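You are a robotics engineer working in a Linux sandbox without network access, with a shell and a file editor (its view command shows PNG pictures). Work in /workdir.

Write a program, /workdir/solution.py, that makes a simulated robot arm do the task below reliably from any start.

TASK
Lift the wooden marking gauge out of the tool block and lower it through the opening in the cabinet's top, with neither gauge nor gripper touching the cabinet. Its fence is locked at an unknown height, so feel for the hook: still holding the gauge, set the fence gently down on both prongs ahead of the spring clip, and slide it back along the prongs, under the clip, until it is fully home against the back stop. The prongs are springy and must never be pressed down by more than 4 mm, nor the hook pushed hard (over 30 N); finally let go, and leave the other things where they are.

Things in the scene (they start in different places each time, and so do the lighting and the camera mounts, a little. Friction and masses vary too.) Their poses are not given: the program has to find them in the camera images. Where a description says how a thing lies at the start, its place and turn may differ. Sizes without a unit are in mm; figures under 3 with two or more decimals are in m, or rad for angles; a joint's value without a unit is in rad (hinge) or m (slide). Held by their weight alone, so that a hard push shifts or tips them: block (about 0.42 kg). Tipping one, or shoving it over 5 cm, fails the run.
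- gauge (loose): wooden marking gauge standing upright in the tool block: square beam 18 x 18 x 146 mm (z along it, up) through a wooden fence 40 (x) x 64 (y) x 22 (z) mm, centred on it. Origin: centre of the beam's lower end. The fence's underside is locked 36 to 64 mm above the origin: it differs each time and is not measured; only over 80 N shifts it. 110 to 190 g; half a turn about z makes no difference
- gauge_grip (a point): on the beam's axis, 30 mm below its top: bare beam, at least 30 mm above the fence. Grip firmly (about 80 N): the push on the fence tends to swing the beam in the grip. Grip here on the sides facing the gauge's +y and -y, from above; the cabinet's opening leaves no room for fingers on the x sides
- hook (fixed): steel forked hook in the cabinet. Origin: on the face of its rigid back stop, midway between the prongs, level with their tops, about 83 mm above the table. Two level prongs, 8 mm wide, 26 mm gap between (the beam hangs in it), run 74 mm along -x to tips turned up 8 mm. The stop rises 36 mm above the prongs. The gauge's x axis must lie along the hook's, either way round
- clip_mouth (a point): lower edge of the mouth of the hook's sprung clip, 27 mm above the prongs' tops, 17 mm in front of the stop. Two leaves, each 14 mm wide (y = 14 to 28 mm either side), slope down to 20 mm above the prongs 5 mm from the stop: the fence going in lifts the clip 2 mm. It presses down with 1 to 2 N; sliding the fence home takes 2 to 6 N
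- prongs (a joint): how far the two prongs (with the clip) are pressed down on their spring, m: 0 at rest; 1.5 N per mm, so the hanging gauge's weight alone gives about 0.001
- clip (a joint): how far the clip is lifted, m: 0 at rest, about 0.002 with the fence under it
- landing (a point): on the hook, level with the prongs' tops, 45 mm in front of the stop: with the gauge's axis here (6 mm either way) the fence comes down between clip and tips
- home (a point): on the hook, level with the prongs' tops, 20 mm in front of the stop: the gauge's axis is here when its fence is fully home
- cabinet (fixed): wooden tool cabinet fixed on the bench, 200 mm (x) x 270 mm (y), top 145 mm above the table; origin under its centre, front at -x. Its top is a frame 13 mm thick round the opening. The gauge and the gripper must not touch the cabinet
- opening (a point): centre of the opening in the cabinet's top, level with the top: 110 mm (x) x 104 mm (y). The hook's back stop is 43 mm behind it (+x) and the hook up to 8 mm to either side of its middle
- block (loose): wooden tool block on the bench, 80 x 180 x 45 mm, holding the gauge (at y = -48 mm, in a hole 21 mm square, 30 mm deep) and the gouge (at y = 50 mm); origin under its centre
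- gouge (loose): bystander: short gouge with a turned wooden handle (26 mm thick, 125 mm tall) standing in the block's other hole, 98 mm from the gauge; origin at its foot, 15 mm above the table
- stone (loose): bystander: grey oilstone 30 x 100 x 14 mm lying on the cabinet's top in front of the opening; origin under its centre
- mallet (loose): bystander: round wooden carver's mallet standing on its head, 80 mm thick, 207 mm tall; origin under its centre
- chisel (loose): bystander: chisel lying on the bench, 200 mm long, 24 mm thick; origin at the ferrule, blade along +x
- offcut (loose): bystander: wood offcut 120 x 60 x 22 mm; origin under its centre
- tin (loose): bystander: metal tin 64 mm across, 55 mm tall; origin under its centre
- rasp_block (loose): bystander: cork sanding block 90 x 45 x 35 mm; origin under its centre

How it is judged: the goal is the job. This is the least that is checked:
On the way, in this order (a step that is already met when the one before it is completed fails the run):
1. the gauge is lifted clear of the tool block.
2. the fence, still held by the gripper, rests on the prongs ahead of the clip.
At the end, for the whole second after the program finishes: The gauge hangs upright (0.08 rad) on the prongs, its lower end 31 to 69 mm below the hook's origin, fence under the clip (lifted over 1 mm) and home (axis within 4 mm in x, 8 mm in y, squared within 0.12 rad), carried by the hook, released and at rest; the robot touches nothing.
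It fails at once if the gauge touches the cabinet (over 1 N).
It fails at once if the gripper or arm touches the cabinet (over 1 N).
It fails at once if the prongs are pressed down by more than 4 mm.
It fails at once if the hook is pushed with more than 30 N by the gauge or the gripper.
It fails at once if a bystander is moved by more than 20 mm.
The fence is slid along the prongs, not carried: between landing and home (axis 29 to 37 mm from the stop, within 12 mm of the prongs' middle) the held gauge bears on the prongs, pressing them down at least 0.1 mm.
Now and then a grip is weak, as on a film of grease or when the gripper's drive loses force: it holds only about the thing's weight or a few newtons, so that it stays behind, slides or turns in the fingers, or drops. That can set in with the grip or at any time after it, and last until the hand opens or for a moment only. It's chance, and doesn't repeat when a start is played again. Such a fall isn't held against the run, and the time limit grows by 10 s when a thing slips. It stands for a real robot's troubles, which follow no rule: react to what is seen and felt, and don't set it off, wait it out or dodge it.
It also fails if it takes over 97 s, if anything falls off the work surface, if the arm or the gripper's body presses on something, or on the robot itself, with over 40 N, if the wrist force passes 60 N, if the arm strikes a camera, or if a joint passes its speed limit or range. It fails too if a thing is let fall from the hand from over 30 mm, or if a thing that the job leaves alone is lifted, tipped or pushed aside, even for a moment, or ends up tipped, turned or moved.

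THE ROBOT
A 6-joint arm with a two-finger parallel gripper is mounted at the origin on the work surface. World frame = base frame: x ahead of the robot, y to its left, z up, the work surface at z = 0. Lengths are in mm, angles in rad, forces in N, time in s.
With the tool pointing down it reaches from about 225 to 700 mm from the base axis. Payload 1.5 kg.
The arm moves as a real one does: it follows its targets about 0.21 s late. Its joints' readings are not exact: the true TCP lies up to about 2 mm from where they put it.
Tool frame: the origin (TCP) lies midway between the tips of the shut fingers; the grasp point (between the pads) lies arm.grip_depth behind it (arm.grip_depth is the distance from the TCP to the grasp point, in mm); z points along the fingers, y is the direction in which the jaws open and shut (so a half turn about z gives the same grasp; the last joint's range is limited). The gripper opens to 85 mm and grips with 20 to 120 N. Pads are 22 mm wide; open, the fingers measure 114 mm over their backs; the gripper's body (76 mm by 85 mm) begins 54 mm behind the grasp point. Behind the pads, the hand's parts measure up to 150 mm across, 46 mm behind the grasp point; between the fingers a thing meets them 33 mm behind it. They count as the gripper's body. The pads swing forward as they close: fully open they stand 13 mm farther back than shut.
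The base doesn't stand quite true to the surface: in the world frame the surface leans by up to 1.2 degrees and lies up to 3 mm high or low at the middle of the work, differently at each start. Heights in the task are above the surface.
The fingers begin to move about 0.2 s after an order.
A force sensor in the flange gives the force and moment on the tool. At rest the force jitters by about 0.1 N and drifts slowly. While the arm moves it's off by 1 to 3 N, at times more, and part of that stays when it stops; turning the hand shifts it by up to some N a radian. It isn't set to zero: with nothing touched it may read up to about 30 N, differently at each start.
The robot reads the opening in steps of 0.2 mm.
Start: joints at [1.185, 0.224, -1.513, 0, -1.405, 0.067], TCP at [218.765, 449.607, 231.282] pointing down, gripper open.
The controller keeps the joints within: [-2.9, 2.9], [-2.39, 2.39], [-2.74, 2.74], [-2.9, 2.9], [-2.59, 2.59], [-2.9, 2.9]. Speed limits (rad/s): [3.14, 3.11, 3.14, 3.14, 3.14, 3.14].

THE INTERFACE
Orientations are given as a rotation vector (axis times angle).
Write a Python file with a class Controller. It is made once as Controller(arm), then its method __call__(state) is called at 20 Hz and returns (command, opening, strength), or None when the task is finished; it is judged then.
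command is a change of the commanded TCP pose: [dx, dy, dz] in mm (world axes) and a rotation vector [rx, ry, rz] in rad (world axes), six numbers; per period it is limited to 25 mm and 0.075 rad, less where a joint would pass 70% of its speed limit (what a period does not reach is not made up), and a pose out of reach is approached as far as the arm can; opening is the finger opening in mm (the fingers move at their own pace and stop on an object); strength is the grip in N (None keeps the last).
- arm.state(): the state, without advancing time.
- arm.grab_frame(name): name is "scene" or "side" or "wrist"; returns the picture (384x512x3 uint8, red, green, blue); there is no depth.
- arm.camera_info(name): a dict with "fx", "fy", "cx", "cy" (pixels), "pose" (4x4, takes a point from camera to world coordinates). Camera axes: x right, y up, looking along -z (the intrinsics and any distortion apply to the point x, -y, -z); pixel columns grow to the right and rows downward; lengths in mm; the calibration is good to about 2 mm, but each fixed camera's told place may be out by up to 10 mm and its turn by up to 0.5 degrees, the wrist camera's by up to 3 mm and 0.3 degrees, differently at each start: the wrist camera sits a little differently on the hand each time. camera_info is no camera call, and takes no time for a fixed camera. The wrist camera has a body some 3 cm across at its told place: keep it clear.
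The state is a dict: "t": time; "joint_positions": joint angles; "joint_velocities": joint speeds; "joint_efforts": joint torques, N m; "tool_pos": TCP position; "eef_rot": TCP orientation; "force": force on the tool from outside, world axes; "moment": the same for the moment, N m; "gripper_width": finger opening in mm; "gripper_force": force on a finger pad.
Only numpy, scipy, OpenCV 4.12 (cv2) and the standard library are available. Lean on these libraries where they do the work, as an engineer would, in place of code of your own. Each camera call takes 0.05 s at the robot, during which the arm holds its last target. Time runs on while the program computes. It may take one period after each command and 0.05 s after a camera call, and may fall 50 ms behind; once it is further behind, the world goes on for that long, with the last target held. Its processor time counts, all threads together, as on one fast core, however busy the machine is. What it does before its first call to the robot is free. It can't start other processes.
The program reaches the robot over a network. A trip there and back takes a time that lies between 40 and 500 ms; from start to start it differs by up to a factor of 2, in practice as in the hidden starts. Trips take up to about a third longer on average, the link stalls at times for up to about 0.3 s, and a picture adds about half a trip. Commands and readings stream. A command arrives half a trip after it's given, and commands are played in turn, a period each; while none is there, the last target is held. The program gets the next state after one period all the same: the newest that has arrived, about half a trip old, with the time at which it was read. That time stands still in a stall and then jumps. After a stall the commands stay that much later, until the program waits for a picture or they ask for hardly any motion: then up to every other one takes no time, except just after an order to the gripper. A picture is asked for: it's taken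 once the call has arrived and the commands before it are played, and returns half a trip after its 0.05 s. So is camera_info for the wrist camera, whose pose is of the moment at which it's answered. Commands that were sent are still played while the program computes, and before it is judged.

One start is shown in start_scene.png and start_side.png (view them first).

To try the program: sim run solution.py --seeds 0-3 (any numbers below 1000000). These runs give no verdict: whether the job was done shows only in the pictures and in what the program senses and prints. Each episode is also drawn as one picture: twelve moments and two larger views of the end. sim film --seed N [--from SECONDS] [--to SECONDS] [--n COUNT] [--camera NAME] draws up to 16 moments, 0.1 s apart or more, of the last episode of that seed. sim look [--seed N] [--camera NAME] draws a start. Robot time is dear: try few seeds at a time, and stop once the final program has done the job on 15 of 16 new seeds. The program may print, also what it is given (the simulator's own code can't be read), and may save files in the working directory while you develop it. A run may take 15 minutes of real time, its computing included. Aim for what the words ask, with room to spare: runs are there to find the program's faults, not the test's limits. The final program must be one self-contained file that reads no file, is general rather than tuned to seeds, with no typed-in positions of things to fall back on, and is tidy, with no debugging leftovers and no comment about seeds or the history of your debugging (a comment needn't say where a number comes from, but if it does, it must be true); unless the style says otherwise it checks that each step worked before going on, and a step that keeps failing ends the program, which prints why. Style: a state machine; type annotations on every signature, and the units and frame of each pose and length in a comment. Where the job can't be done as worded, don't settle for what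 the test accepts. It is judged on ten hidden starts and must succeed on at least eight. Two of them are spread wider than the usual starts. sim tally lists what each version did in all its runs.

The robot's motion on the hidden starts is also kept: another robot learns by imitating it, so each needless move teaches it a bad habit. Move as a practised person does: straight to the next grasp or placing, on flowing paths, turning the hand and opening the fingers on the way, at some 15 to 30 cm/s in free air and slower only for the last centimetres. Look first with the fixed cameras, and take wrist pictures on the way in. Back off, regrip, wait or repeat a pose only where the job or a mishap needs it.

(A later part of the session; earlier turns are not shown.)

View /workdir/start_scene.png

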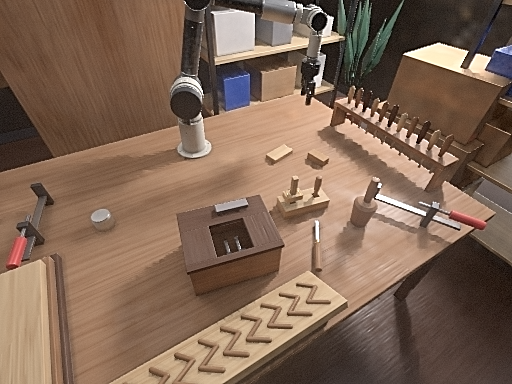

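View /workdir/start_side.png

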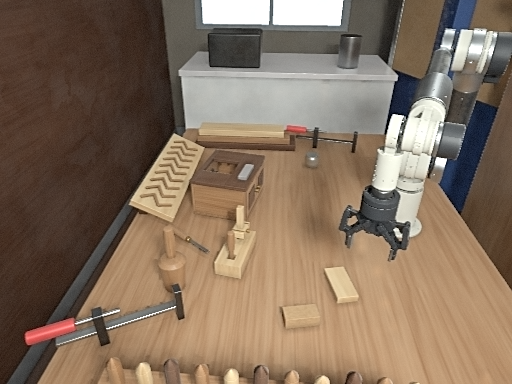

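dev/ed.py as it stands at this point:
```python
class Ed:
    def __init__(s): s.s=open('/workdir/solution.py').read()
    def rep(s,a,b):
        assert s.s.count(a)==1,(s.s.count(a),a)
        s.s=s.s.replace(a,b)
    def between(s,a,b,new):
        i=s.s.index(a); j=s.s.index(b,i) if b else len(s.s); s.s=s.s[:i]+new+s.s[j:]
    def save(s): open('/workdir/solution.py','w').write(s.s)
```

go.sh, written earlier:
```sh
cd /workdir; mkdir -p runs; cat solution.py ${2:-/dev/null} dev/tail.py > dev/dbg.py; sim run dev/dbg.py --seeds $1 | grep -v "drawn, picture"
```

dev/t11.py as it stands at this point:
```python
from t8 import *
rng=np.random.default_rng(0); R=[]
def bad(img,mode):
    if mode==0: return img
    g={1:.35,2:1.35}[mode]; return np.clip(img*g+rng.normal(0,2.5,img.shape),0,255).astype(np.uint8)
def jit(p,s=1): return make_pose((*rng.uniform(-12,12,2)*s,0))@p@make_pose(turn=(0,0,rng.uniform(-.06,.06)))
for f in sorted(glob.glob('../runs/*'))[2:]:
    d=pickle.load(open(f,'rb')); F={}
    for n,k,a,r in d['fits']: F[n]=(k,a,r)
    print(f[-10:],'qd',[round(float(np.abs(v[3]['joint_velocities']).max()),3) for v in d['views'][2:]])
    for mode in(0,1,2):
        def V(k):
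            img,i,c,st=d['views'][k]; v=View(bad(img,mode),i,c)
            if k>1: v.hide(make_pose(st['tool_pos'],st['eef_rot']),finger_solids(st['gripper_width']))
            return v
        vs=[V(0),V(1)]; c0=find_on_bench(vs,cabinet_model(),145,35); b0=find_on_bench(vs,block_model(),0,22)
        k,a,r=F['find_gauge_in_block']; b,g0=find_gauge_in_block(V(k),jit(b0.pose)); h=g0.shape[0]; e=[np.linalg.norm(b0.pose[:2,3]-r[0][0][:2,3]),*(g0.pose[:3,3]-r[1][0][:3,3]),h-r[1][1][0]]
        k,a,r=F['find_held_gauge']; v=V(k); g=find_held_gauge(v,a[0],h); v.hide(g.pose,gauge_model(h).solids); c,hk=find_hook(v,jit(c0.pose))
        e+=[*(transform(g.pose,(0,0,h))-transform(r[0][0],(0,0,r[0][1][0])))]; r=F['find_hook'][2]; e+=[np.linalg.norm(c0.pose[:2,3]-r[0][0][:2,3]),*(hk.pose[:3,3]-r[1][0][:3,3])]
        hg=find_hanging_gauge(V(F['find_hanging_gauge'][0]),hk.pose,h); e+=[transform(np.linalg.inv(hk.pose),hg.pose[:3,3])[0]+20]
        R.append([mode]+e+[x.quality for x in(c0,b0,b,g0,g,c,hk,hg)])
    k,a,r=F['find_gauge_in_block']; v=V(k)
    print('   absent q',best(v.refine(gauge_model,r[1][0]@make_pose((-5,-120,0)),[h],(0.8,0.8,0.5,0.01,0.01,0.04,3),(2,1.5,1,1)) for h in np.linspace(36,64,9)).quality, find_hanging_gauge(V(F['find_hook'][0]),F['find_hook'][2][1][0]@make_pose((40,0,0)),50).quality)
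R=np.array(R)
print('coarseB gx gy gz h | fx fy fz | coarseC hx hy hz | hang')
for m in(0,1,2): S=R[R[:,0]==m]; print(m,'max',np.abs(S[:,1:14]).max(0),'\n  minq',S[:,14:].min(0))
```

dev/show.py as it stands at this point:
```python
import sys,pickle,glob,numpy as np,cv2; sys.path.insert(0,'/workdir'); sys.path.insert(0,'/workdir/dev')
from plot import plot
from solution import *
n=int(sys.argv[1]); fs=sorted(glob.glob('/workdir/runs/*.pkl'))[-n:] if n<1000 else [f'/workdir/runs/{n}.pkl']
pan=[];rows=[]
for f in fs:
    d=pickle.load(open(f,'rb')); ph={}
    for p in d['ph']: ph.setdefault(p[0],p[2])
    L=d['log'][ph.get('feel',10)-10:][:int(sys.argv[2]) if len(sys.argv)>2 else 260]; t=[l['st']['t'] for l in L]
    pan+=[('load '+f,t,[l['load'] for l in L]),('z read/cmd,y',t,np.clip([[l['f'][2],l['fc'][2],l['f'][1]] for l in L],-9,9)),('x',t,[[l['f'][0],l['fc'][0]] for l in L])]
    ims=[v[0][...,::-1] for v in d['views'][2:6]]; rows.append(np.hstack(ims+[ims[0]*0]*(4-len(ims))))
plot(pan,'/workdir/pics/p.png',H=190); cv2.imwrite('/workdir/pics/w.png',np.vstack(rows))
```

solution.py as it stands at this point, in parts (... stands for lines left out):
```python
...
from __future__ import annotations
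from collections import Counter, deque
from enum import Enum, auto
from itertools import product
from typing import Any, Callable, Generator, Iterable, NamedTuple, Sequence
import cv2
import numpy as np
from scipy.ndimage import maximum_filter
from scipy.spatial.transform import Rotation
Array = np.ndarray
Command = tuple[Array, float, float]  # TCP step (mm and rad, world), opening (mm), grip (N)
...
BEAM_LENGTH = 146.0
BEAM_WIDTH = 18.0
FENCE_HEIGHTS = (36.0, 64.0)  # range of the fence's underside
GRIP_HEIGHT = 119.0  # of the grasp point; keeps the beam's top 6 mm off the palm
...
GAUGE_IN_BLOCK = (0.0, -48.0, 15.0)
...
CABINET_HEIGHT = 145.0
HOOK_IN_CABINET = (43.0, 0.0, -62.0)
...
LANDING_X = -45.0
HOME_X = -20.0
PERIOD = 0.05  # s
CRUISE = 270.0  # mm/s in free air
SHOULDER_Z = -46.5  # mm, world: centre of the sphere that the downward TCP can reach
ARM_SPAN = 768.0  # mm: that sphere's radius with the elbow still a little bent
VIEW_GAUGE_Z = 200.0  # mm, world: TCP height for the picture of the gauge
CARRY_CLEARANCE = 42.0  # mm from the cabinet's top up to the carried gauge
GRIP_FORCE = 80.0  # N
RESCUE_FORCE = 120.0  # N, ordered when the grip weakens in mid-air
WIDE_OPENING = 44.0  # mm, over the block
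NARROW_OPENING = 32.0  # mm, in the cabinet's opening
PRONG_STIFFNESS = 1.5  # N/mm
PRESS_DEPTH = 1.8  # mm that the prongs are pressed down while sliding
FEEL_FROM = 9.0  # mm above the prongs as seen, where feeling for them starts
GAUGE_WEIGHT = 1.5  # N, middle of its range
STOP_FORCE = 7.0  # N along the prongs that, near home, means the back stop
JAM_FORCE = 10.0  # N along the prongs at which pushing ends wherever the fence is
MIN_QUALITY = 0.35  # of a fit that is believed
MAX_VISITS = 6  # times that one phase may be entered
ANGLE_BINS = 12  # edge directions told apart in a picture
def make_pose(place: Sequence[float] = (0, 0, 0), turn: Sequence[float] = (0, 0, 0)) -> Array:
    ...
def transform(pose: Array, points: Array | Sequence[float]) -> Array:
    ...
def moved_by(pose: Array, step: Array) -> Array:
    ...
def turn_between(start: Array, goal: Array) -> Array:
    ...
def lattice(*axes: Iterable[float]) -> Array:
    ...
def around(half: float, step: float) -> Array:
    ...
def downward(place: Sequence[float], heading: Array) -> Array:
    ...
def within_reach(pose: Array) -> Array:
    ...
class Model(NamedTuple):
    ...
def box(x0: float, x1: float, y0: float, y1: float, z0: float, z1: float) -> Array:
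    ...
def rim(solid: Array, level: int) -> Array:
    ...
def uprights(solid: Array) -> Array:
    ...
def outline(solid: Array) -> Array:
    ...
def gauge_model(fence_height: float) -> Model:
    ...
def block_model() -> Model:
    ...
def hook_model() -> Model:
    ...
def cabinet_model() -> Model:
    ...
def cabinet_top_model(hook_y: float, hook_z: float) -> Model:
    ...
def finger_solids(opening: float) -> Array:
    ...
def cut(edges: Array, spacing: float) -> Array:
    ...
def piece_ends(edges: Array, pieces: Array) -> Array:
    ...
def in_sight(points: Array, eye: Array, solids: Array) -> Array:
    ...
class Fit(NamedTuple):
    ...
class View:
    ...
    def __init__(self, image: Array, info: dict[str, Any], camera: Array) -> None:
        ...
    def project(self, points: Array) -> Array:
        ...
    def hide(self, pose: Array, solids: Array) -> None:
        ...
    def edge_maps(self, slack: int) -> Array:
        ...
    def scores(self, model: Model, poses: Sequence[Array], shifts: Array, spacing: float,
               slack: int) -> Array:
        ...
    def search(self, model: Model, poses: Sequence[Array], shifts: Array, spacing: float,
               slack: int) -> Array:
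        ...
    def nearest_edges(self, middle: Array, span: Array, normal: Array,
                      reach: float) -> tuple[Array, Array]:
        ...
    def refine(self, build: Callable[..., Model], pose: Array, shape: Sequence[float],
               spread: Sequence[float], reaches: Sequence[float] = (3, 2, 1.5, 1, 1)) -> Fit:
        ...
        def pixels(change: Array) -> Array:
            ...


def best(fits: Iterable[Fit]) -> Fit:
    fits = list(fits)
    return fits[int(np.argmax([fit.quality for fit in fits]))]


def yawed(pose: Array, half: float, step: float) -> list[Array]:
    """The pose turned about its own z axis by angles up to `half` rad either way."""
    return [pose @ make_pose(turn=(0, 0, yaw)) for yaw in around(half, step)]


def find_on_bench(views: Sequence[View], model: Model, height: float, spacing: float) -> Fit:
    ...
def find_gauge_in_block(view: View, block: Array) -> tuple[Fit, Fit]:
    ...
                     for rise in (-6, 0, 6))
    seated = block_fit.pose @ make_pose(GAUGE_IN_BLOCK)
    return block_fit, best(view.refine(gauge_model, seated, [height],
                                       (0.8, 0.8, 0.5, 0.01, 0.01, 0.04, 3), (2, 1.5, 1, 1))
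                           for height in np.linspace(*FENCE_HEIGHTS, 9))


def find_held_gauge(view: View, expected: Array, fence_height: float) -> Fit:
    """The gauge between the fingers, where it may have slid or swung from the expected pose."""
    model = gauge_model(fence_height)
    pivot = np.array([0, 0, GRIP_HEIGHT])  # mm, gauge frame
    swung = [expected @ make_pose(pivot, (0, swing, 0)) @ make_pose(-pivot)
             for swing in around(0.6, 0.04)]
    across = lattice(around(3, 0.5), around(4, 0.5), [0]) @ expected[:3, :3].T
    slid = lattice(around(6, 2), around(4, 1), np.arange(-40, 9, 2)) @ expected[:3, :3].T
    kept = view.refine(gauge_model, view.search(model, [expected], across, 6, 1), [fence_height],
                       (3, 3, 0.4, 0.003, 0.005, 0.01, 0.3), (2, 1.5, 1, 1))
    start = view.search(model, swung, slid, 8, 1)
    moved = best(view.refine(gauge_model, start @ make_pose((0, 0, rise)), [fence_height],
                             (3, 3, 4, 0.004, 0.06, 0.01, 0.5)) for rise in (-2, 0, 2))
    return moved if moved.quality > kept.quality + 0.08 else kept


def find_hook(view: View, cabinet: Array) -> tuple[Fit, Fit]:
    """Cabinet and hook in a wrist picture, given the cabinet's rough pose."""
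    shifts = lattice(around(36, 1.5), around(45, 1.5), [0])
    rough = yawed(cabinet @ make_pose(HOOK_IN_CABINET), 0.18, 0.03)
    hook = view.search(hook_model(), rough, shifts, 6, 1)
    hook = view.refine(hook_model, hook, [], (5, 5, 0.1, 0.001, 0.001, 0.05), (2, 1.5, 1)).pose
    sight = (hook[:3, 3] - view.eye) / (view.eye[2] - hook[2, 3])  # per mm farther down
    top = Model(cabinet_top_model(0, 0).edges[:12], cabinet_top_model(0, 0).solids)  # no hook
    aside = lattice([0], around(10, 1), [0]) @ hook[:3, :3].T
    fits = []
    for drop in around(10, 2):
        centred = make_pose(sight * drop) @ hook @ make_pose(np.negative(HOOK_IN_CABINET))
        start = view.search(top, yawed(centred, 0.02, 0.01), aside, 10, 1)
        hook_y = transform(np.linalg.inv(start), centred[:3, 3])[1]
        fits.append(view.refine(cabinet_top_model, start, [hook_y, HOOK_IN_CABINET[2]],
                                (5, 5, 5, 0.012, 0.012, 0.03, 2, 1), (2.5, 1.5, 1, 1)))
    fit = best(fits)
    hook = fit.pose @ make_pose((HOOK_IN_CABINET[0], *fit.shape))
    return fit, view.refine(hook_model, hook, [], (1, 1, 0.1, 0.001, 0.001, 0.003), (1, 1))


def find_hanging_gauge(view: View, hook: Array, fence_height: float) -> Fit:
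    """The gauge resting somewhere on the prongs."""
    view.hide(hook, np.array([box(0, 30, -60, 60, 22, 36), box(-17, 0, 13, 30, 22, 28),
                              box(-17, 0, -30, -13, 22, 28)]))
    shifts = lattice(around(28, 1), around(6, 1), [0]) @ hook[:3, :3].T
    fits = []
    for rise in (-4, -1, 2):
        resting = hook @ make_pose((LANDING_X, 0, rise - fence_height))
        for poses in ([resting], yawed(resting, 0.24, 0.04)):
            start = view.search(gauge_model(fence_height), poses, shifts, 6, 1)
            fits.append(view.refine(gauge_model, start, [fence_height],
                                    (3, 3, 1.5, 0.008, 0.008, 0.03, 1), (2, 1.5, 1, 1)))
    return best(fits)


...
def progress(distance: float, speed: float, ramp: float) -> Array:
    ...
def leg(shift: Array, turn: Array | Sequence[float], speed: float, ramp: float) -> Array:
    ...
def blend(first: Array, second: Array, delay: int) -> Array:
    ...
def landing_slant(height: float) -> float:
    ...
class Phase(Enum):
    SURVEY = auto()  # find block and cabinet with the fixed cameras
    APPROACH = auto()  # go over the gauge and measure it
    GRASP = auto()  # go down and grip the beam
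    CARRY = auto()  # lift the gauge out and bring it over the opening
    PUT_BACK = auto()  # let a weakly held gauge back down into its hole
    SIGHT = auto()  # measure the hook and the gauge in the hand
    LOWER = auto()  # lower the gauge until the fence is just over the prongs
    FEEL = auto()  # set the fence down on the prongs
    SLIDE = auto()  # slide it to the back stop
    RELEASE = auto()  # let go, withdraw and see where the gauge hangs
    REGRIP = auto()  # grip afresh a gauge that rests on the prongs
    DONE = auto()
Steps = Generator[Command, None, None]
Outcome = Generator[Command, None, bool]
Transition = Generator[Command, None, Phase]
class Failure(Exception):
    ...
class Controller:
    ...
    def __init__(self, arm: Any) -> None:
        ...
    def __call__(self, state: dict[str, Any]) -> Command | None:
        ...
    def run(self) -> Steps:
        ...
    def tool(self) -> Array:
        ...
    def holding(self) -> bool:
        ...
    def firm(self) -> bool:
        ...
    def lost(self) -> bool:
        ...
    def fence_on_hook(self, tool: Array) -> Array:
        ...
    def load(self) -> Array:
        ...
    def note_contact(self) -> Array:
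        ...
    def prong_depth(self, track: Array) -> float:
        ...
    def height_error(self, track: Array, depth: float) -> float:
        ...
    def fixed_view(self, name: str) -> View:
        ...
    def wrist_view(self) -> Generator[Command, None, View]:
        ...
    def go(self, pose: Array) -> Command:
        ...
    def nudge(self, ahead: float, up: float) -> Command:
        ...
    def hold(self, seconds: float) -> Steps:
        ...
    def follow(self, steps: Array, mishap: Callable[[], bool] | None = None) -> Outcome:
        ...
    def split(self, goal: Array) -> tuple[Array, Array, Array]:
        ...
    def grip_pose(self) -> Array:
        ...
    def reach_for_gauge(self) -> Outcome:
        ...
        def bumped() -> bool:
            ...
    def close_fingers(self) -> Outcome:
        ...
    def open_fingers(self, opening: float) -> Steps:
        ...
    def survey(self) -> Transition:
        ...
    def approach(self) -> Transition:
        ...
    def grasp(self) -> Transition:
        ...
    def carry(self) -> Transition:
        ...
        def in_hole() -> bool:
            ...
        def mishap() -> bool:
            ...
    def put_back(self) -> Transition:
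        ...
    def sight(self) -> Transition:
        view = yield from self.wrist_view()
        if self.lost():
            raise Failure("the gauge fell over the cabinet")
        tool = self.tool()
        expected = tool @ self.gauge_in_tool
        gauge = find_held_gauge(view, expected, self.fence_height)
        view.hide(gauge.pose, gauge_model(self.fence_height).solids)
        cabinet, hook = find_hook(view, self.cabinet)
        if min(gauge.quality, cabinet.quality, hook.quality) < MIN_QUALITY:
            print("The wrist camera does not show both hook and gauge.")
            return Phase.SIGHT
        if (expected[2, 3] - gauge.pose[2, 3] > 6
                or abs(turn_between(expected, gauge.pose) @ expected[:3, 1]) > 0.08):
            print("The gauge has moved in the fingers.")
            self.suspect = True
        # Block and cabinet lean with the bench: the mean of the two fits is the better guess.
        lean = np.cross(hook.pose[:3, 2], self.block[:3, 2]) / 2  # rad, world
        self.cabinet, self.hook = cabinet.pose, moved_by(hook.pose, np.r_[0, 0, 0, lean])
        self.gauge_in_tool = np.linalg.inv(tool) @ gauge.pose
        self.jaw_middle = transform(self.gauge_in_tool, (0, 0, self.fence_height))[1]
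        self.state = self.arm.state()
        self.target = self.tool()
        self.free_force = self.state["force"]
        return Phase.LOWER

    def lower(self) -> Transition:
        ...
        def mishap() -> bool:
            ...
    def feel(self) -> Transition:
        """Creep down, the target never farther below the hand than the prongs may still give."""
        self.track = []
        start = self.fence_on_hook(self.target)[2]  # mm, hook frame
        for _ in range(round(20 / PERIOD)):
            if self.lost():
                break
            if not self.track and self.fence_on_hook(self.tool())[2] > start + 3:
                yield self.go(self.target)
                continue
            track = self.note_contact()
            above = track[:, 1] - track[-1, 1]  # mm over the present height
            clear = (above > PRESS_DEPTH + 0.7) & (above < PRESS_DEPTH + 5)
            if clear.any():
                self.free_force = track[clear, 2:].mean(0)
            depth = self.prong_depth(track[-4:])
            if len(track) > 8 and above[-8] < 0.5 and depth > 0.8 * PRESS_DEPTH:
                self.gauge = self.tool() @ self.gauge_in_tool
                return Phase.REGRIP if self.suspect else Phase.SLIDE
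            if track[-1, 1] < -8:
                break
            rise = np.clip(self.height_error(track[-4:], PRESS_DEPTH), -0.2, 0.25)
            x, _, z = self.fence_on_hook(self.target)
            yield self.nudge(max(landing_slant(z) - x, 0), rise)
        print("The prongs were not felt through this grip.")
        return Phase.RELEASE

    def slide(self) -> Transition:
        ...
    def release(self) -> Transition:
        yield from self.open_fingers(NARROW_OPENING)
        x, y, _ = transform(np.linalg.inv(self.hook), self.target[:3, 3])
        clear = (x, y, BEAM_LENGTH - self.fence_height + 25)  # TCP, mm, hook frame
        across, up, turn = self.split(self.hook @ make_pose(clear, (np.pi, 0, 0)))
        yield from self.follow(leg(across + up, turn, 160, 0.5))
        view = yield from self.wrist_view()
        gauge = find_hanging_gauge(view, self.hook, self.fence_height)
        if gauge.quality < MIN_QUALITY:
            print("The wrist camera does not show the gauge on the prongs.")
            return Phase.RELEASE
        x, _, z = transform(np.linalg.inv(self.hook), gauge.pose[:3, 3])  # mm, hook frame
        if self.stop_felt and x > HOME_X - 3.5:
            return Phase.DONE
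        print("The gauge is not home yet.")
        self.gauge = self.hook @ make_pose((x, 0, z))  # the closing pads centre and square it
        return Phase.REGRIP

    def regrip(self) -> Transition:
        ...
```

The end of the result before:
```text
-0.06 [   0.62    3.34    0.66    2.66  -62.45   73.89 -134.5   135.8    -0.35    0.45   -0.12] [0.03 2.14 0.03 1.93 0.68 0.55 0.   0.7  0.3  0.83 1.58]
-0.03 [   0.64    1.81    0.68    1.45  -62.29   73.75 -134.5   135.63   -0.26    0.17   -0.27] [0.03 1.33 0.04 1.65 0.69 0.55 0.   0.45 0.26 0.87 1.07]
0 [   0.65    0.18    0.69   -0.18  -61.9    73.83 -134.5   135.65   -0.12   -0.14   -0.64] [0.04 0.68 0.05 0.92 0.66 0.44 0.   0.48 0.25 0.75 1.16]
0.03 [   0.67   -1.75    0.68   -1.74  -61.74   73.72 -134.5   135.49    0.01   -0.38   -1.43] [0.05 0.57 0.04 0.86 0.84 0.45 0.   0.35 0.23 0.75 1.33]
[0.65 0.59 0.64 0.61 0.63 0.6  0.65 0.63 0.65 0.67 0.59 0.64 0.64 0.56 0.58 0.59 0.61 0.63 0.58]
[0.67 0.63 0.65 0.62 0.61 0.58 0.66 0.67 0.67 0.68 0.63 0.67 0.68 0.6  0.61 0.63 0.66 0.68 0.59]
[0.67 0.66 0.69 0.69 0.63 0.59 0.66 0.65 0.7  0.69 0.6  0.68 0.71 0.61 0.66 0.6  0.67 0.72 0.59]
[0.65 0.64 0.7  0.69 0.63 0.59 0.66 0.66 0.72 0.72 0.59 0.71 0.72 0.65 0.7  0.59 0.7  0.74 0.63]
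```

```bash
cd /workdir/dev; python3 - <<'E'
from ed import Ed
e=Ed()
e.between('def find_held_gauge','def find_hanging_gauge','''def find_held_gauge(view: View, expected: Array, fence_height: float) -> Fit:
    """The gauge between the fingers, where it may have slid or swung from the expected pose."""
    across = lattice(around(3, 0.5), around(4, 0.5), [0]) @ expected[:3, :3].T
    fits = []
    for height in (fence_height, *np.linspace(*FENCE_HEIGHTS, 8)):
        start = view.search(gauge_model(height), [expected], across, 6, 1)
        fit = view.refine(gauge_model, start, [height], (3, 3, 0.4, 0.003, 0.005, 0.01, 0.5),
                          (2, 1.5, 1, 1))
        fits.append(fit if height == fence_height else doubted(fit, 0.03))
    pivot = np.array([0, 0, GRIP_HEIGHT])  # mm, gauge frame
    swung = [expected @ make_pose(pivot, (0, swing, 0)) @ make_pose(-pivot)
             for swing in around(0.6, 0.04)]
    slid = lattice(around(6, 2), around(4, 1), np.arange(-40, 9, 2)) @ expected[:3, :3].T
    start = view.search(gauge_model(fence_height), swung, slid, 8, 1)
    for rise in (-2, 0, 2):
        fits.append(doubted(view.refine(gauge_model, start @ make_pose((0, 0, rise)),
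                                        [fence_height], (3, 3, 4, 0.004, 0.06, 0.01, 0.5)), 0.08))
    return best(fits)


def find_hook(view: View, cabinet: Array, block: Array) -> tuple[Fit, Fit]:
    """Cabinet and hook in a wrist picture, given the cabinet's rough pose and the block's pose."""
    shifts = lattice(around(36, 1.5), around(45, 1.5), [0])
    rough = yawed(cabinet @ make_pose(HOOK_IN_CABINET), 0.18, 0.03)
    hook = view.search(hook_model(), rough, shifts, 6, 1)
    hook = view.refine(hook_model, hook, [], (5, 5, 0.1, 0.001, 0.001, 0.05), (2, 1.5, 1)).pose
    # The hook is too small to show its distance; that comes from the cabinet's top round it.
    sight = (hook[:3, 3] - view.eye) / (view.eye[2] - hook[2, 3])  # per mm farther down
    top = Model(cabinet_top_model(0, 0).edges[:12], cabinet_top_model(0, 0).solids)  # no hook
    aside = lattice([0], around(10, 1), [0]) @ hook[:3, :3].T
    fits = []
    for drop in around(12, 2):
        centred = make_pose(sight * drop) @ hook @ make_pose(np.negative(HOOK_IN_CABINET))
        start = view.search(top, yawed(centred, 0.02, 0.01), aside, 10, 1)
        hook_y = transform(np.linalg.inv(start), centred[:3, 3])[1]
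        fit = view.refine(cabinet_top_model, start, [hook_y, HOOK_IN_CABINET[2]],
                          (5, 5, 5, 0.012, 0.012, 0.03, 2, 1), (2.5, 1.5, 1, 1))
        off_bench = transform(np.linalg.inv(block), fit.pose[:3, 3])[2] - CABINET_HEIGHT  # mm
        fits.append(doubted(fit, min(0.01 * (off_bench / 4) ** 2, 0.08)))
    fit = best(fits)
    hook = fit.pose @ make_pose((HOOK_IN_CABINET[0], *fit.shape))
    return fit, view.refine(hook_model, hook, [], (1, 1, 0.1, 0.001, 0.001, 0.003), (1, 1))


''')
e.rep('''def yawed(''','''def doubted(fit: Fit, handicap: float) -> Fit:
    """An unlikely fit, marked down so that it wins only on clear evidence."""
    return fit._replace(quality=fit.quality - handicap)


def yawed(''')
e.rep('''        view.hide(gauge.pose, gauge_model(self.fence_height).solids)
        cabinet, hook = find_hook(view, self.cabinet)
''','''        view.hide(gauge.pose, gauge_model(*gauge.shape).solids)
        cabinet, hook = find_hook(view, self.cabinet, self.block)
''')
e.rep('''        if (expected[2, 3] - gauge.pose[2, 3] > 6
                or abs(turn_between(expected, gauge.pose) @ expected[:3, 1]) > 0.08):
''','''        sunk = expected[2, 3] + self.fence_height - gauge.pose[2, 3] - gauge.shape[0]  # mm
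        if sunk > 8 or abs(turn_between(expected, gauge.pose) @ expected[:3, 1]) > 0.08:
''')
e.rep('''        self.gauge_in_tool = np.linalg.inv(tool) @ gauge.pose
''','''        self.gauge_in_tool, self.fence_height = np.linalg.inv(tool) @ gauge.pose, gauge.shape[0]
''')
e.rep("track[-1, 1] < -8","track[-1, 1] < -14")
e.save()
E
sed -i 's/find_hook(v,jit(c0.pose))/find_hook(v,jit(c0.pose),b.pose)/; s/g=find_held_gauge(v,a\[0\],h);/g=find_held_gauge(v,a[0],h); h=g.shape[0];/' t11.py
OMP_NUM_THREADS=1 python3 t13.py; OMP_NUM_THREADS=1 python3 t11.py | tail -7
```

```text
contact mean [1.53 0.25 0.92] sd [1.34 2.58 1.53] min [-0.28 -5.94 -2.12] max [4.33 3.79 4.37]
dz_blk mean [-1.38 -1.19 -1.03] sd [2.34 2.26 2.33] min [-7.23 -7.91 -7.85] max [3.38 3.01 1.65]
dz_avg mean [-3.39 -2.08 -2.18] sd [2.88 3.96 3.25] min [-8.99 -9.38 -8.12] max [1.22 7.23 3.71]
dh mean [ 0.13  0.41 -0.06] sd [0.53 1.68 1.51] min [-0.44 -4.41 -4.69] max [2.07 3.12 2.36]
dzheld mean [0.1  0.07 0.12] sd [0.34 0.28 0.27] min [-0.28 -0.29 -0.11] max [1.31 1.04 1.14]
qc mean [0.65 0.64 0.66] sd [0.04 0.04 0.04] min [0.59 0.57 0.59] max [0.71 0.71 0.72]
qg mean [0.63 0.61 0.63] sd [0.05 0.05 0.05] min [0.56 0.51 0.53] max [0.72 0.7  0.72]
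[ 2.36  2.88  3.59  1.26 -0.28  4.33  0.03 -0.23  0.84  2.79  1.96 -0.01  0.62  1.3   0.95  2.53  1.05]
coarseB gx gy gz h | fx fy fz | coarseC hx hy hz | hang
0 max [17.    0.28  1.01  2.24  1.44  1.41  0.18  4.14 21.01  0.69  0.46  2.31  2.42] 
  minq [0.55 0.52 0.44 0.48 0.52 0.58 0.71 0.51]
1 max [17.    0.5   1.37  1.46  1.78  0.32  0.22  0.96 21.04  0.92  0.65  6.72  2.95] 
  minq [0.47 0.45 0.46 0.48 0.51 0.56 0.68 0.51]
2 max [17.    4.78  1.77  6.05 31.86  1.53  0.16  4.67 21.01  0.73  0.4   3.12  3.8 ] 
  minq [0.53 0.53 0.39 0.44 0.53 0.59 0.7  0.47]
```

```bash
cd /workdir; sed -i 's/x > HOME_X - 3.5/x > HOME_X - 4/' solution.py; sed -n '1,60p;425,700p' solution.py; awk 'length>100{print FILENAME": "FNR}' solution.py
```

```bash
cd /workdir/dev; i=13; for f in drop weakair; do sed "s/@@/$f/" fault.tpl > f.py; echo == $f; bash go.sh $i-$i dev/f.py | grep -v on_bench; i=$((i+2)); done; sed -i "s/ph.get('feel',10)-10/ph.get('feel',ph.get('release',10))-10/" show.py; python3 show.py 2 400
```

View /workdir/pics/p.png

```text
"""Hang the marking gauge on the sprung hook inside the tool cabinet.

Things are found by fitting edge models to the pictures: roughly with the fixed cameras, then
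closely with the wrist camera. The hook and the held gauge are measured in the same picture, so
the camera's mounting error cancels. The prongs and the back stop are found by touch.

Units: mm, rad, N, s; pixels where marked px. A pose is a 4x4 matrix that takes points from a
thing's own frame to the world (robot base) frame, unless its comment names another frame.
"""
from __future__ import annotations

from collections import Counter, deque
from enum import Enum, auto
from itertools import product
from typing import Any, Callable, Generator, Iterable, NamedTuple, Sequence

import cv2
import numpy as np
from scipy.ndimage import maximum_filter
from scipy.spatial.transform import Rotation

Array = np.ndarray
Command = tuple[Array, float, float]  # TCP step (mm and rad, world), opening (mm), grip (N)

# Gauge frame: origin under the beam, z up the beam. mm.
BEAM_LENGTH = 146.0
BEAM_WIDTH = 18.0
FENCE_HEIGHTS = (36.0, 64.0)  # range of the fence's underside
GRIP_HEIGHT = 119.0  # of the grasp point; keeps the beam's top 6 mm off the palm
# Block frame: origin under its centre. mm.
GAUGE_IN_BLOCK = (0.0, -48.0, 15.0)
# Cabinet frame: origin at the centre of the opening, level with the top. mm.
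CABINET_HEIGHT = 145.0
HOOK_IN_CABINET = (43.0, 0.0, -62.0)
# Hook frame: origin on the back stop, level with the prongs' tops. x of the gauge's axis, mm.
LANDING_X = -45.0
HOME_X = -20.0

PERIOD = 0.05  # s
CRUISE = 270.0  # mm/s in free air
SHOULDER_Z = -46.5  # mm, world: centre of the sphere that the downward TCP can reach
ARM_SPAN = 768.0  # mm: that sphere's radius with the elbow still a little bent
VIEW_GAUGE_Z = 200.0  # mm, world: TCP height for the picture of the gauge
CARRY_CLEARANCE = 42.0  # mm from the cabinet's top up to the carried gauge
GRIP_FORCE = 80.0  # N
RESCUE_FORCE = 120.0  # N, ordered when the grip weakens in mid-air
WIDE_OPENING = 44.0  # mm, over the block
NARROW_OPENING = 32.0  # mm, in the cabinet's opening
PRONG_STIFFNESS = 1.5  # N/mm
PRESS_DEPTH = 1.8  # mm that the prongs are pressed down while sliding
FEEL_FROM = 9.0  # mm above the prongs as seen, where feeling for them starts
GAUGE_WEIGHT = 1.5  # N, middle of its range
STOP_FORCE = 7.0  # N along the prongs that, near home, means the back stop
JAM_FORCE = 10.0  # N along the prongs at which pushing ends wherever the fence is
MIN_QUALITY = 0.35  # of a fit that is believed
MAX_VISITS = 6  # times that one phase may be entered
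ANGLE_BINS = 12  # edge directions told apart in a picture


# ---------------------------------------------------------------------------------- geometry
    # The hook is too small to show its distance; that comes from the cabinet's top round it.
    sight = (hook[:3, 3] - view.eye) / (view.eye[2] - hook[2, 3])  # per mm farther down
    top = Model(cabinet_top_model(0, 0).edges[:12], cabinet_top_model(0, 0).solids)  # no hook
    aside = lattice([0], around(10, 1), [0]) @ hook[:3, :3].T
    fits = []
    for drop in around(12, 2):
        centred = make_pose(sight * drop) @ hook @ make_pose(np.negative(HOOK_IN_CABINET))
        start = view.search(top, yawed(centred, 0.02, 0.01), aside, 10, 1)
        hook_y = transform(np.linalg.inv(start), centred[:3, 3])[1]
        fit = view.refine(cabinet_top_model, start, [hook_y, HOOK_IN_CABINET[2]],
                          (5, 5, 5, 0.012, 0.012, 0.03, 2, 1), (2.5, 1.5, 1, 1))
        off_bench = transform(np.linalg.inv(block), fit.pose[:3, 3])[2] - CABINET_HEIGHT  # mm
        fits.append(doubted(fit, min(0.01 * (off_bench / 4) ** 2, 0.08)))
    fit = best(fits)
    hook = fit.pose @ make_pose((HOOK_IN_CABINET[0], *fit.shape))
    return fit, view.refine(hook_model, hook, [], (1, 1, 0.1, 0.001, 0.001, 0.003), (1, 1))


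def find_hanging_gauge(view: View, hook: Array, fence_height: float) -> Fit:
    """The gauge resting somewhere on the prongs."""
    view.hide(hook, np.array([box(0, 30, -60, 60, 22, 36), box(-17, 0, 13, 30, 22, 28),
                              box(-17, 0, -30, -13, 22, 28)]))
    shifts = lattice(around(28, 1), around(6, 1), [0]) @ hook[:3, :3].T
    fits = []
    for rise in (-4, -1, 2):
        resting = hook @ make_pose((LANDING_X, 0, rise - fence_height))
        for poses in ([resting], yawed(resting, 0.24, 0.04)):
            start = view.search(gauge_model(fence_height), poses, shifts, 6, 1)
            fits.append(view.refine(gauge_model, start, [fence_height],
                                    (3, 3, 1.5, 0.008, 0.008, 0.03, 1), (2, 1.5, 1, 1)))
    return best(fits)


# ------------------------------------------------------------------------------------ motion

def progress(distance: float, speed: float, ramp: float) -> Array:
    """Share of a move made in each period: `speed` (mm/s) at most, eased over `ramp` s."""
    cruise = np.ones(max(1, int(np.ceil(distance / speed / PERIOD))))
    shares = np.convolve(cruise, np.hanning(round(ramp / PERIOD) + 2)[1:-1])
    return shares / shares.sum()


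def leg(shift: Array, turn: Array | Sequence[float], speed: float, ramp: float) -> Array:
    """Steps per period of a straight move by `shift` (mm, world) and `turn` (rad, world)."""
    distance = max(np.linalg.norm(shift), 250 * np.linalg.norm(turn))  # mm, a turn as an arc
    return np.outer(progress(distance, speed, ramp), np.r_[shift, turn])


def blend(first: Array, second: Array, delay: int) -> Array:
    """Two moves flowing into one, the second starting `delay` periods after the first."""
    delay = max(delay, 0)
    steps = np.zeros((max(len(first), delay + len(second)), 6))
    steps[:len(first)] += first
    steps[delay:delay + len(second)] += second
    return steps


def landing_slant(height: float) -> float:
    """x of the fence on its way down to the prongs when it is `height` above them (mm, hook frame).

    The way slants towards the stop. The elbow then reverses in free air, rather than at the
    start of the slide, where its sticking would dip the hand into the prongs.
    """
    return float(np.clip(LANDING_X + 0.7 * (2 - height), LANDING_X - 5.5, LANDING_X + 3.5))


# ----------------------------------------------------------------------------- state machine

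class Phase(Enum):
    SURVEY = auto()  # find block and cabinet with the fixed cameras
    APPROACH = auto()  # go over the gauge and measure it
    GRASP = auto()  # go down and grip the beam
    CARRY = auto()  # lift the gauge out and bring it over the opening
    PUT_BACK = auto()  # let a weakly held gauge back down into its hole
    SIGHT = auto()  # measure the hook and the gauge in the hand
    LOWER = auto()  # lower the gauge until the fence is just over the prongs
    FEEL = auto()  # set the fence down on the prongs
    SLIDE = auto()  # slide it to the back stop
    RELEASE = auto()  # let go, withdraw and see where the gauge hangs
    REGRIP = auto()  # grip afresh a gauge that rests on the prongs
    DONE = auto()


Steps = Generator[Command, None, None]
Outcome = Generator[Command, None, bool]
Transition = Generator[Command, None, Phase]


class Failure(Exception):
    """The job can't go on; the message says why."""


class Controller:
    """Each phase is a generator that yields one command a period and returns the next phase."""

    def __init__(self, arm: Any) -> None:
        cv2.setNumThreads(1)
        self.arm = arm
        self.state: dict[str, Any] = {}
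        self.opening = WIDE_OPENING  # mm, as ordered
        self.strength = GRIP_FORCE  # N, as ordered
        self.target = np.eye(4)  # commanded TCP pose
        self.wrist_info: dict[str, Any] = {}
        self.camera_in_tool = np.eye(4)  # wrist camera's pose, tool frame
        self.block = np.eye(4)  # poses, world, as last measured
        self.gauge = np.eye(4)
        self.cabinet = np.eye(4)
        self.hook = np.eye(4)
        self.gauge_in_tool = np.eye(4)  # held gauge's pose, tool frame
        self.jaw_middle = 0.0  # mm, tool y: where the wrist camera sees a gripped beam
        self.fence_height = float(np.mean(FENCE_HEIGHTS))  # mm, gauge frame
        self.free_force = np.zeros(3)  # N, world: the reading with the prongs unloaded
        self.forces: deque[Array] = deque(maxlen=3)  # N, world: the latest readings
        self.track: list[Array] = []  # fence's x, z (mm, hook frame), force read (N, world)
        self.suspect = False  # whether the present grip has weakened or let the gauge move
        self.stop_felt = False  # whether the last slide ended against something firm
        self.commands = self.run()

    def __call__(self, state: dict[str, Any]) -> Command | None:
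        self.state = state
        self.forces.append(state["force"])
        return next(self.commands, None)

    def run(self) -> Steps:
        handlers = {Phase.SURVEY: self.survey, Phase.APPROACH: self.approach,
                    Phase.GRASP: self.grasp, Phase.CARRY: self.carry,
                    Phase.PUT_BACK: self.put_back, Phase.SIGHT: self.sight,
                    Phase.LOWER: self.lower, Phase.FEEL: self.feel, Phase.SLIDE: self.slide,
                    Phase.RELEASE: self.release, Phase.REGRIP: self.regrip}
        visits: Counter[Phase] = Counter()
        phase = Phase.SURVEY
        try:
            while phase is not Phase.DONE:
                visits[phase] += 1
                if visits[phase] > MAX_VISITS:
                    raise Failure(f"this step was tried {MAX_VISITS} times without success")
                phase = yield from handlers[phase]()
            print("Done: the gauge hangs at home on the hook.")
        except Failure as failure:
            print(f"Stopped in {phase.name}: {failure}.")

    # Sensing

    def tool(self) -> Array:
        """The TCP's pose as last read."""
        return make_pose(self.state["tool_pos"], self.state["eef_rot"])

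    def holding(self) -> bool:
        """Whether the fingers stand as far apart as the beam is wide."""
        return abs(self.state["gripper_width"] - BEAM_WIDTH) < 5

    def firm(self) -> bool:
        """Whether the pads press on the beam with about the usual force."""
        return self.holding() and self.state["gripper_force"] > 0.9 * GRIP_FORCE

    def lost(self) -> bool:
        """Watch the grip while the gauge is in the air: squeeze if it weakens; True if gone."""
        if self.holding() and not self.firm() and not self.suspect:
            print("The grip has weakened in mid-air.")
            self.suspect, self.strength = True, RESCUE_FORCE
        return not self.holding()

    def fence_on_hook(self, tool: Array) -> Array:
        """Centre of the held fence's underside (mm, hook frame) with the TCP at `tool`."""
        gauge_in_hook = np.linalg.inv(self.hook) @ tool @ self.gauge_in_tool
        return transform(gauge_in_hook, (0, 0, self.fence_height))

    def load(self) -> Array:
        """Contact force on the tool (N, hook frame)."""
        return (np.mean(self.forces, axis=0) - self.free_force) @ self.hook[:3, :3]

    def note_contact(self) -> Array:
        """Add this period's reading to the track, and return the whole track."""
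        self.track.append(np.r_[self.fence_on_hook(self.tool())[[0, 2]], self.state["force"]])
        return np.array(self.track)

    def prong_depth(self, track: Array) -> float:
        """Mean depth (mm) to which the prongs were pressed over a stretch of the track."""
        force = (track[:, 2:].mean(0) - self.free_force) @ self.hook[:3, 2]
        return max(float(force) / PRONG_STIFFNESS, 0.0)

    def height_error(self, track: Array, depth: float) -> float:
        """How far (mm) the target has to rise for the prongs to be pressed down by `depth` mm.

        Height and force are read at the same moment, so this is right however late they come.
        """
        wanted = track[:, 1].mean() + self.prong_depth(track) - depth
        return wanted - self.fence_on_hook(self.target)[2]

    def fixed_view(self, name: str) -> View:
        info = self.arm.camera_info(name)
        return View(self.arm.grab_frame(name), info, info["pose"])

    def wrist_view(self) -> Generator[Command, None, View]:
        """Take a wrist picture as the arm comes to rest."""
        yield from self.hold(0.35)
        image = self.arm.grab_frame("wrist")
        self.state = self.arm.state()
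        view = View(image, self.wrist_info, self.tool() @ self.camera_in_tool)
        view.hide(self.tool(), finger_solids(self.state["gripper_width"]))
        return view

    # Moving

    def go(self, pose: Array) -> Command:
        """The command that puts the commanded TCP at `pose`."""
        pose = within_reach(pose)
        step = np.r_[pose[:3, 3] - self.target[:3, 3], turn_between(self.target, pose)]
        self.target = pose
        return step, self.opening, self.strength

    def nudge(self, ahead: float, up: float) -> Command:
        """The command that moves the TCP along the hook's x and z axes (mm)."""
        return self.go(make_pose(self.hook[:3, :3] @ (ahead, 0, up)) @ self.target)

    def hold(self, seconds: float) -> Steps:
        for _ in range(round(seconds / PERIOD)):
            yield self.go(self.target)

    def follow(self, steps: Array, mishap: Callable[[], bool] | None = None) -> Outcome:
        """Play the steps (mm and rad, world); False if `mishap` cut them short."""
        pose = self.target
        for step in steps:
            if mishap is not None and mishap():
                return False
            pose = moved_by(pose, step)
            yield self.go(pose)
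        return True

    def split(self, goal: Array) -> tuple[Array, Array, Array]:
        """The way to a TCP pose: level shift, shift along the tool's axis (mm), turn (rad)."""
        shift = goal[:3, 3] - self.target[:3, 3]
        along = goal[:3, 2] * shift[2] / goal[2, 2]
        return shift - along, along, turn_between(self.target, goal)

    def grip_pose(self) -> Array:
        """TCP pose for gripping the gauge where it was last measured."""
        tcp = (0, self.jaw_middle, GRIP_HEIGHT - self.arm.grip_depth)  # mm, gauge frame
        return self.gauge @ make_pose(tcp, (np.pi, 0, 0))

    def reach_for_gauge(self) -> Outcome:
        """Line up with the beam while coming down round it; False if the hand meets something."""
        across, down, turn = self.split(self.grip_pose())
        if np.linalg.norm(across + down) < 1.5:
            return True
        line_up = leg(across, turn, 100, 0.35)
        steps = blend(line_up, leg(down, (0, 0, 0), 130, 0.6), len(line_up) - 8)
        free = self.state["force"][2]  # N, world

        def bumped() -> bool:
            return self.state["force"][2] - free > 10

        return (yield from self.follow(steps, bumped))

    def close_fingers(self) -> Outcome:
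        """Grip; True once the fingers press firmly on something as wide as the beam."""
        self.opening, self.suspect = 0.0, False
        pressing = 0  # periods
        for _ in range(round(2.0 / PERIOD)):
            yield self.go(self.target)
            pressing += self.holding() and self.state["gripper_force"] > 0
            if pressing > 1 and self.firm():
                self.gauge_in_tool = np.linalg.inv(self.tool()) @ self.gauge
                return True
            if pressing > 8:
                break
        print("No firm grip on the beam.")
        return False

    def open_fingers(self, opening: float) -> Steps:
        """Open to `opening` mm and wait until the pads are off the beam."""
        self.opening, self.strength = opening, GRIP_FORCE
        for _ in range(round(3.0 / PERIOD)):
            if self.state["gripper_width"] > BEAM_WIDTH + 6:
                return
            yield self.go(self.target)
```

```text
== drop
seed 13: ran (24.56 s, 1.05 s of it while the program computed)
  peaks (forces smoothed over 0.04 s; joint_speed as a share of its limit): {'wrist_N': 11.7, 'joint_speed': 0.17}
  printed:
    /workdir/runs/1799223329650079.pkl
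      gauge_in_block 0.14s [480.7 312.6   1.7] [ 0.002  0.012 -0.068] [] q=0.54 | [477.1 264.4  16.5] [-0.     0.015 -0.09 ] [58.] q=0.49 |
      held_gauge 0.12s [584.6 -53.5 186.9] [ 0.     0.002 -0.139] [57.9] q=0.71 |
      hook 0.20s [604.6 -60.  142.3] [-0.006  0.004 -0.129] [  7.4 -61.9] q=0.58 | [647.7 -58.5  80.1] [-0.006  0.004 -0.13 ] [] q=0.72 |
    The grip has weakened in mid-air.
    The gauge slipped out of the fingers.
      hanging_gauge 0.11s [597.7 -55.   23.8] [-0.001  0.012 -0.142] [57.7] q=0.69 |
    The gauge is not home yet.
      hanging_gauge 0.09s [626.3 -56.8  24.4] [-0.002  0.011 -0.132] [57.6] q=0.60 |
    Done: the gauge hangs at home on the hook.
    survey@0.0 approach@1.2 grasp@3.6 carry@5.6 sight@8.3 lower@9.3 release@11.1 regrip@12.7 slide@14.8 release@20.9
1 run
== weakair
seed 15: ran (28.8 s, 0.96 s of it while the program computed)
  peaks (forces smoothed over 0.04 s; joint_speed as a share of its limit): {'wrist_N': 11.78, 'joint_speed': 0.17}
  printed:
    /workdir/runs/1799223360292551.pkl
      gauge_in_block 0.15s [399.5 325.9   2. ] [ 0.017 -0.001  0.383] [] q=0.60 | [416.7 281.8  16.3] [0.022 0.004 0.366] [61.4] q=0.59 |
    The grip has weakened in mid-air.
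      held_gauge 0.11s [ 570.6 -191.1  187.1] [ 0.     0.002 -0.278] [61.2] q=0.70 |
      hook 0.20s [ 594.  -207.   137.6] [ 0.008  0.001 -0.243] [ -5.5 -61.8] q=0.71 | [ 633.8 -222.1   75.7] [ 0.008  0.001 -0.243] [] q=0.80 |
      hanging_gauge 0.08s [ 614.  -215.6   16.1] [ 0.016  0.004 -0.23 ] [61.3] q=0.59 |
    Done: the gauge hangs at home on the hook.
    survey@0.0 approach@1.4 grasp@3.7 carry@5.8 sight@9.1 lower@10.3 feel@12.3 regrip@18.1 slide@19.6 release@25.0
1 run
```

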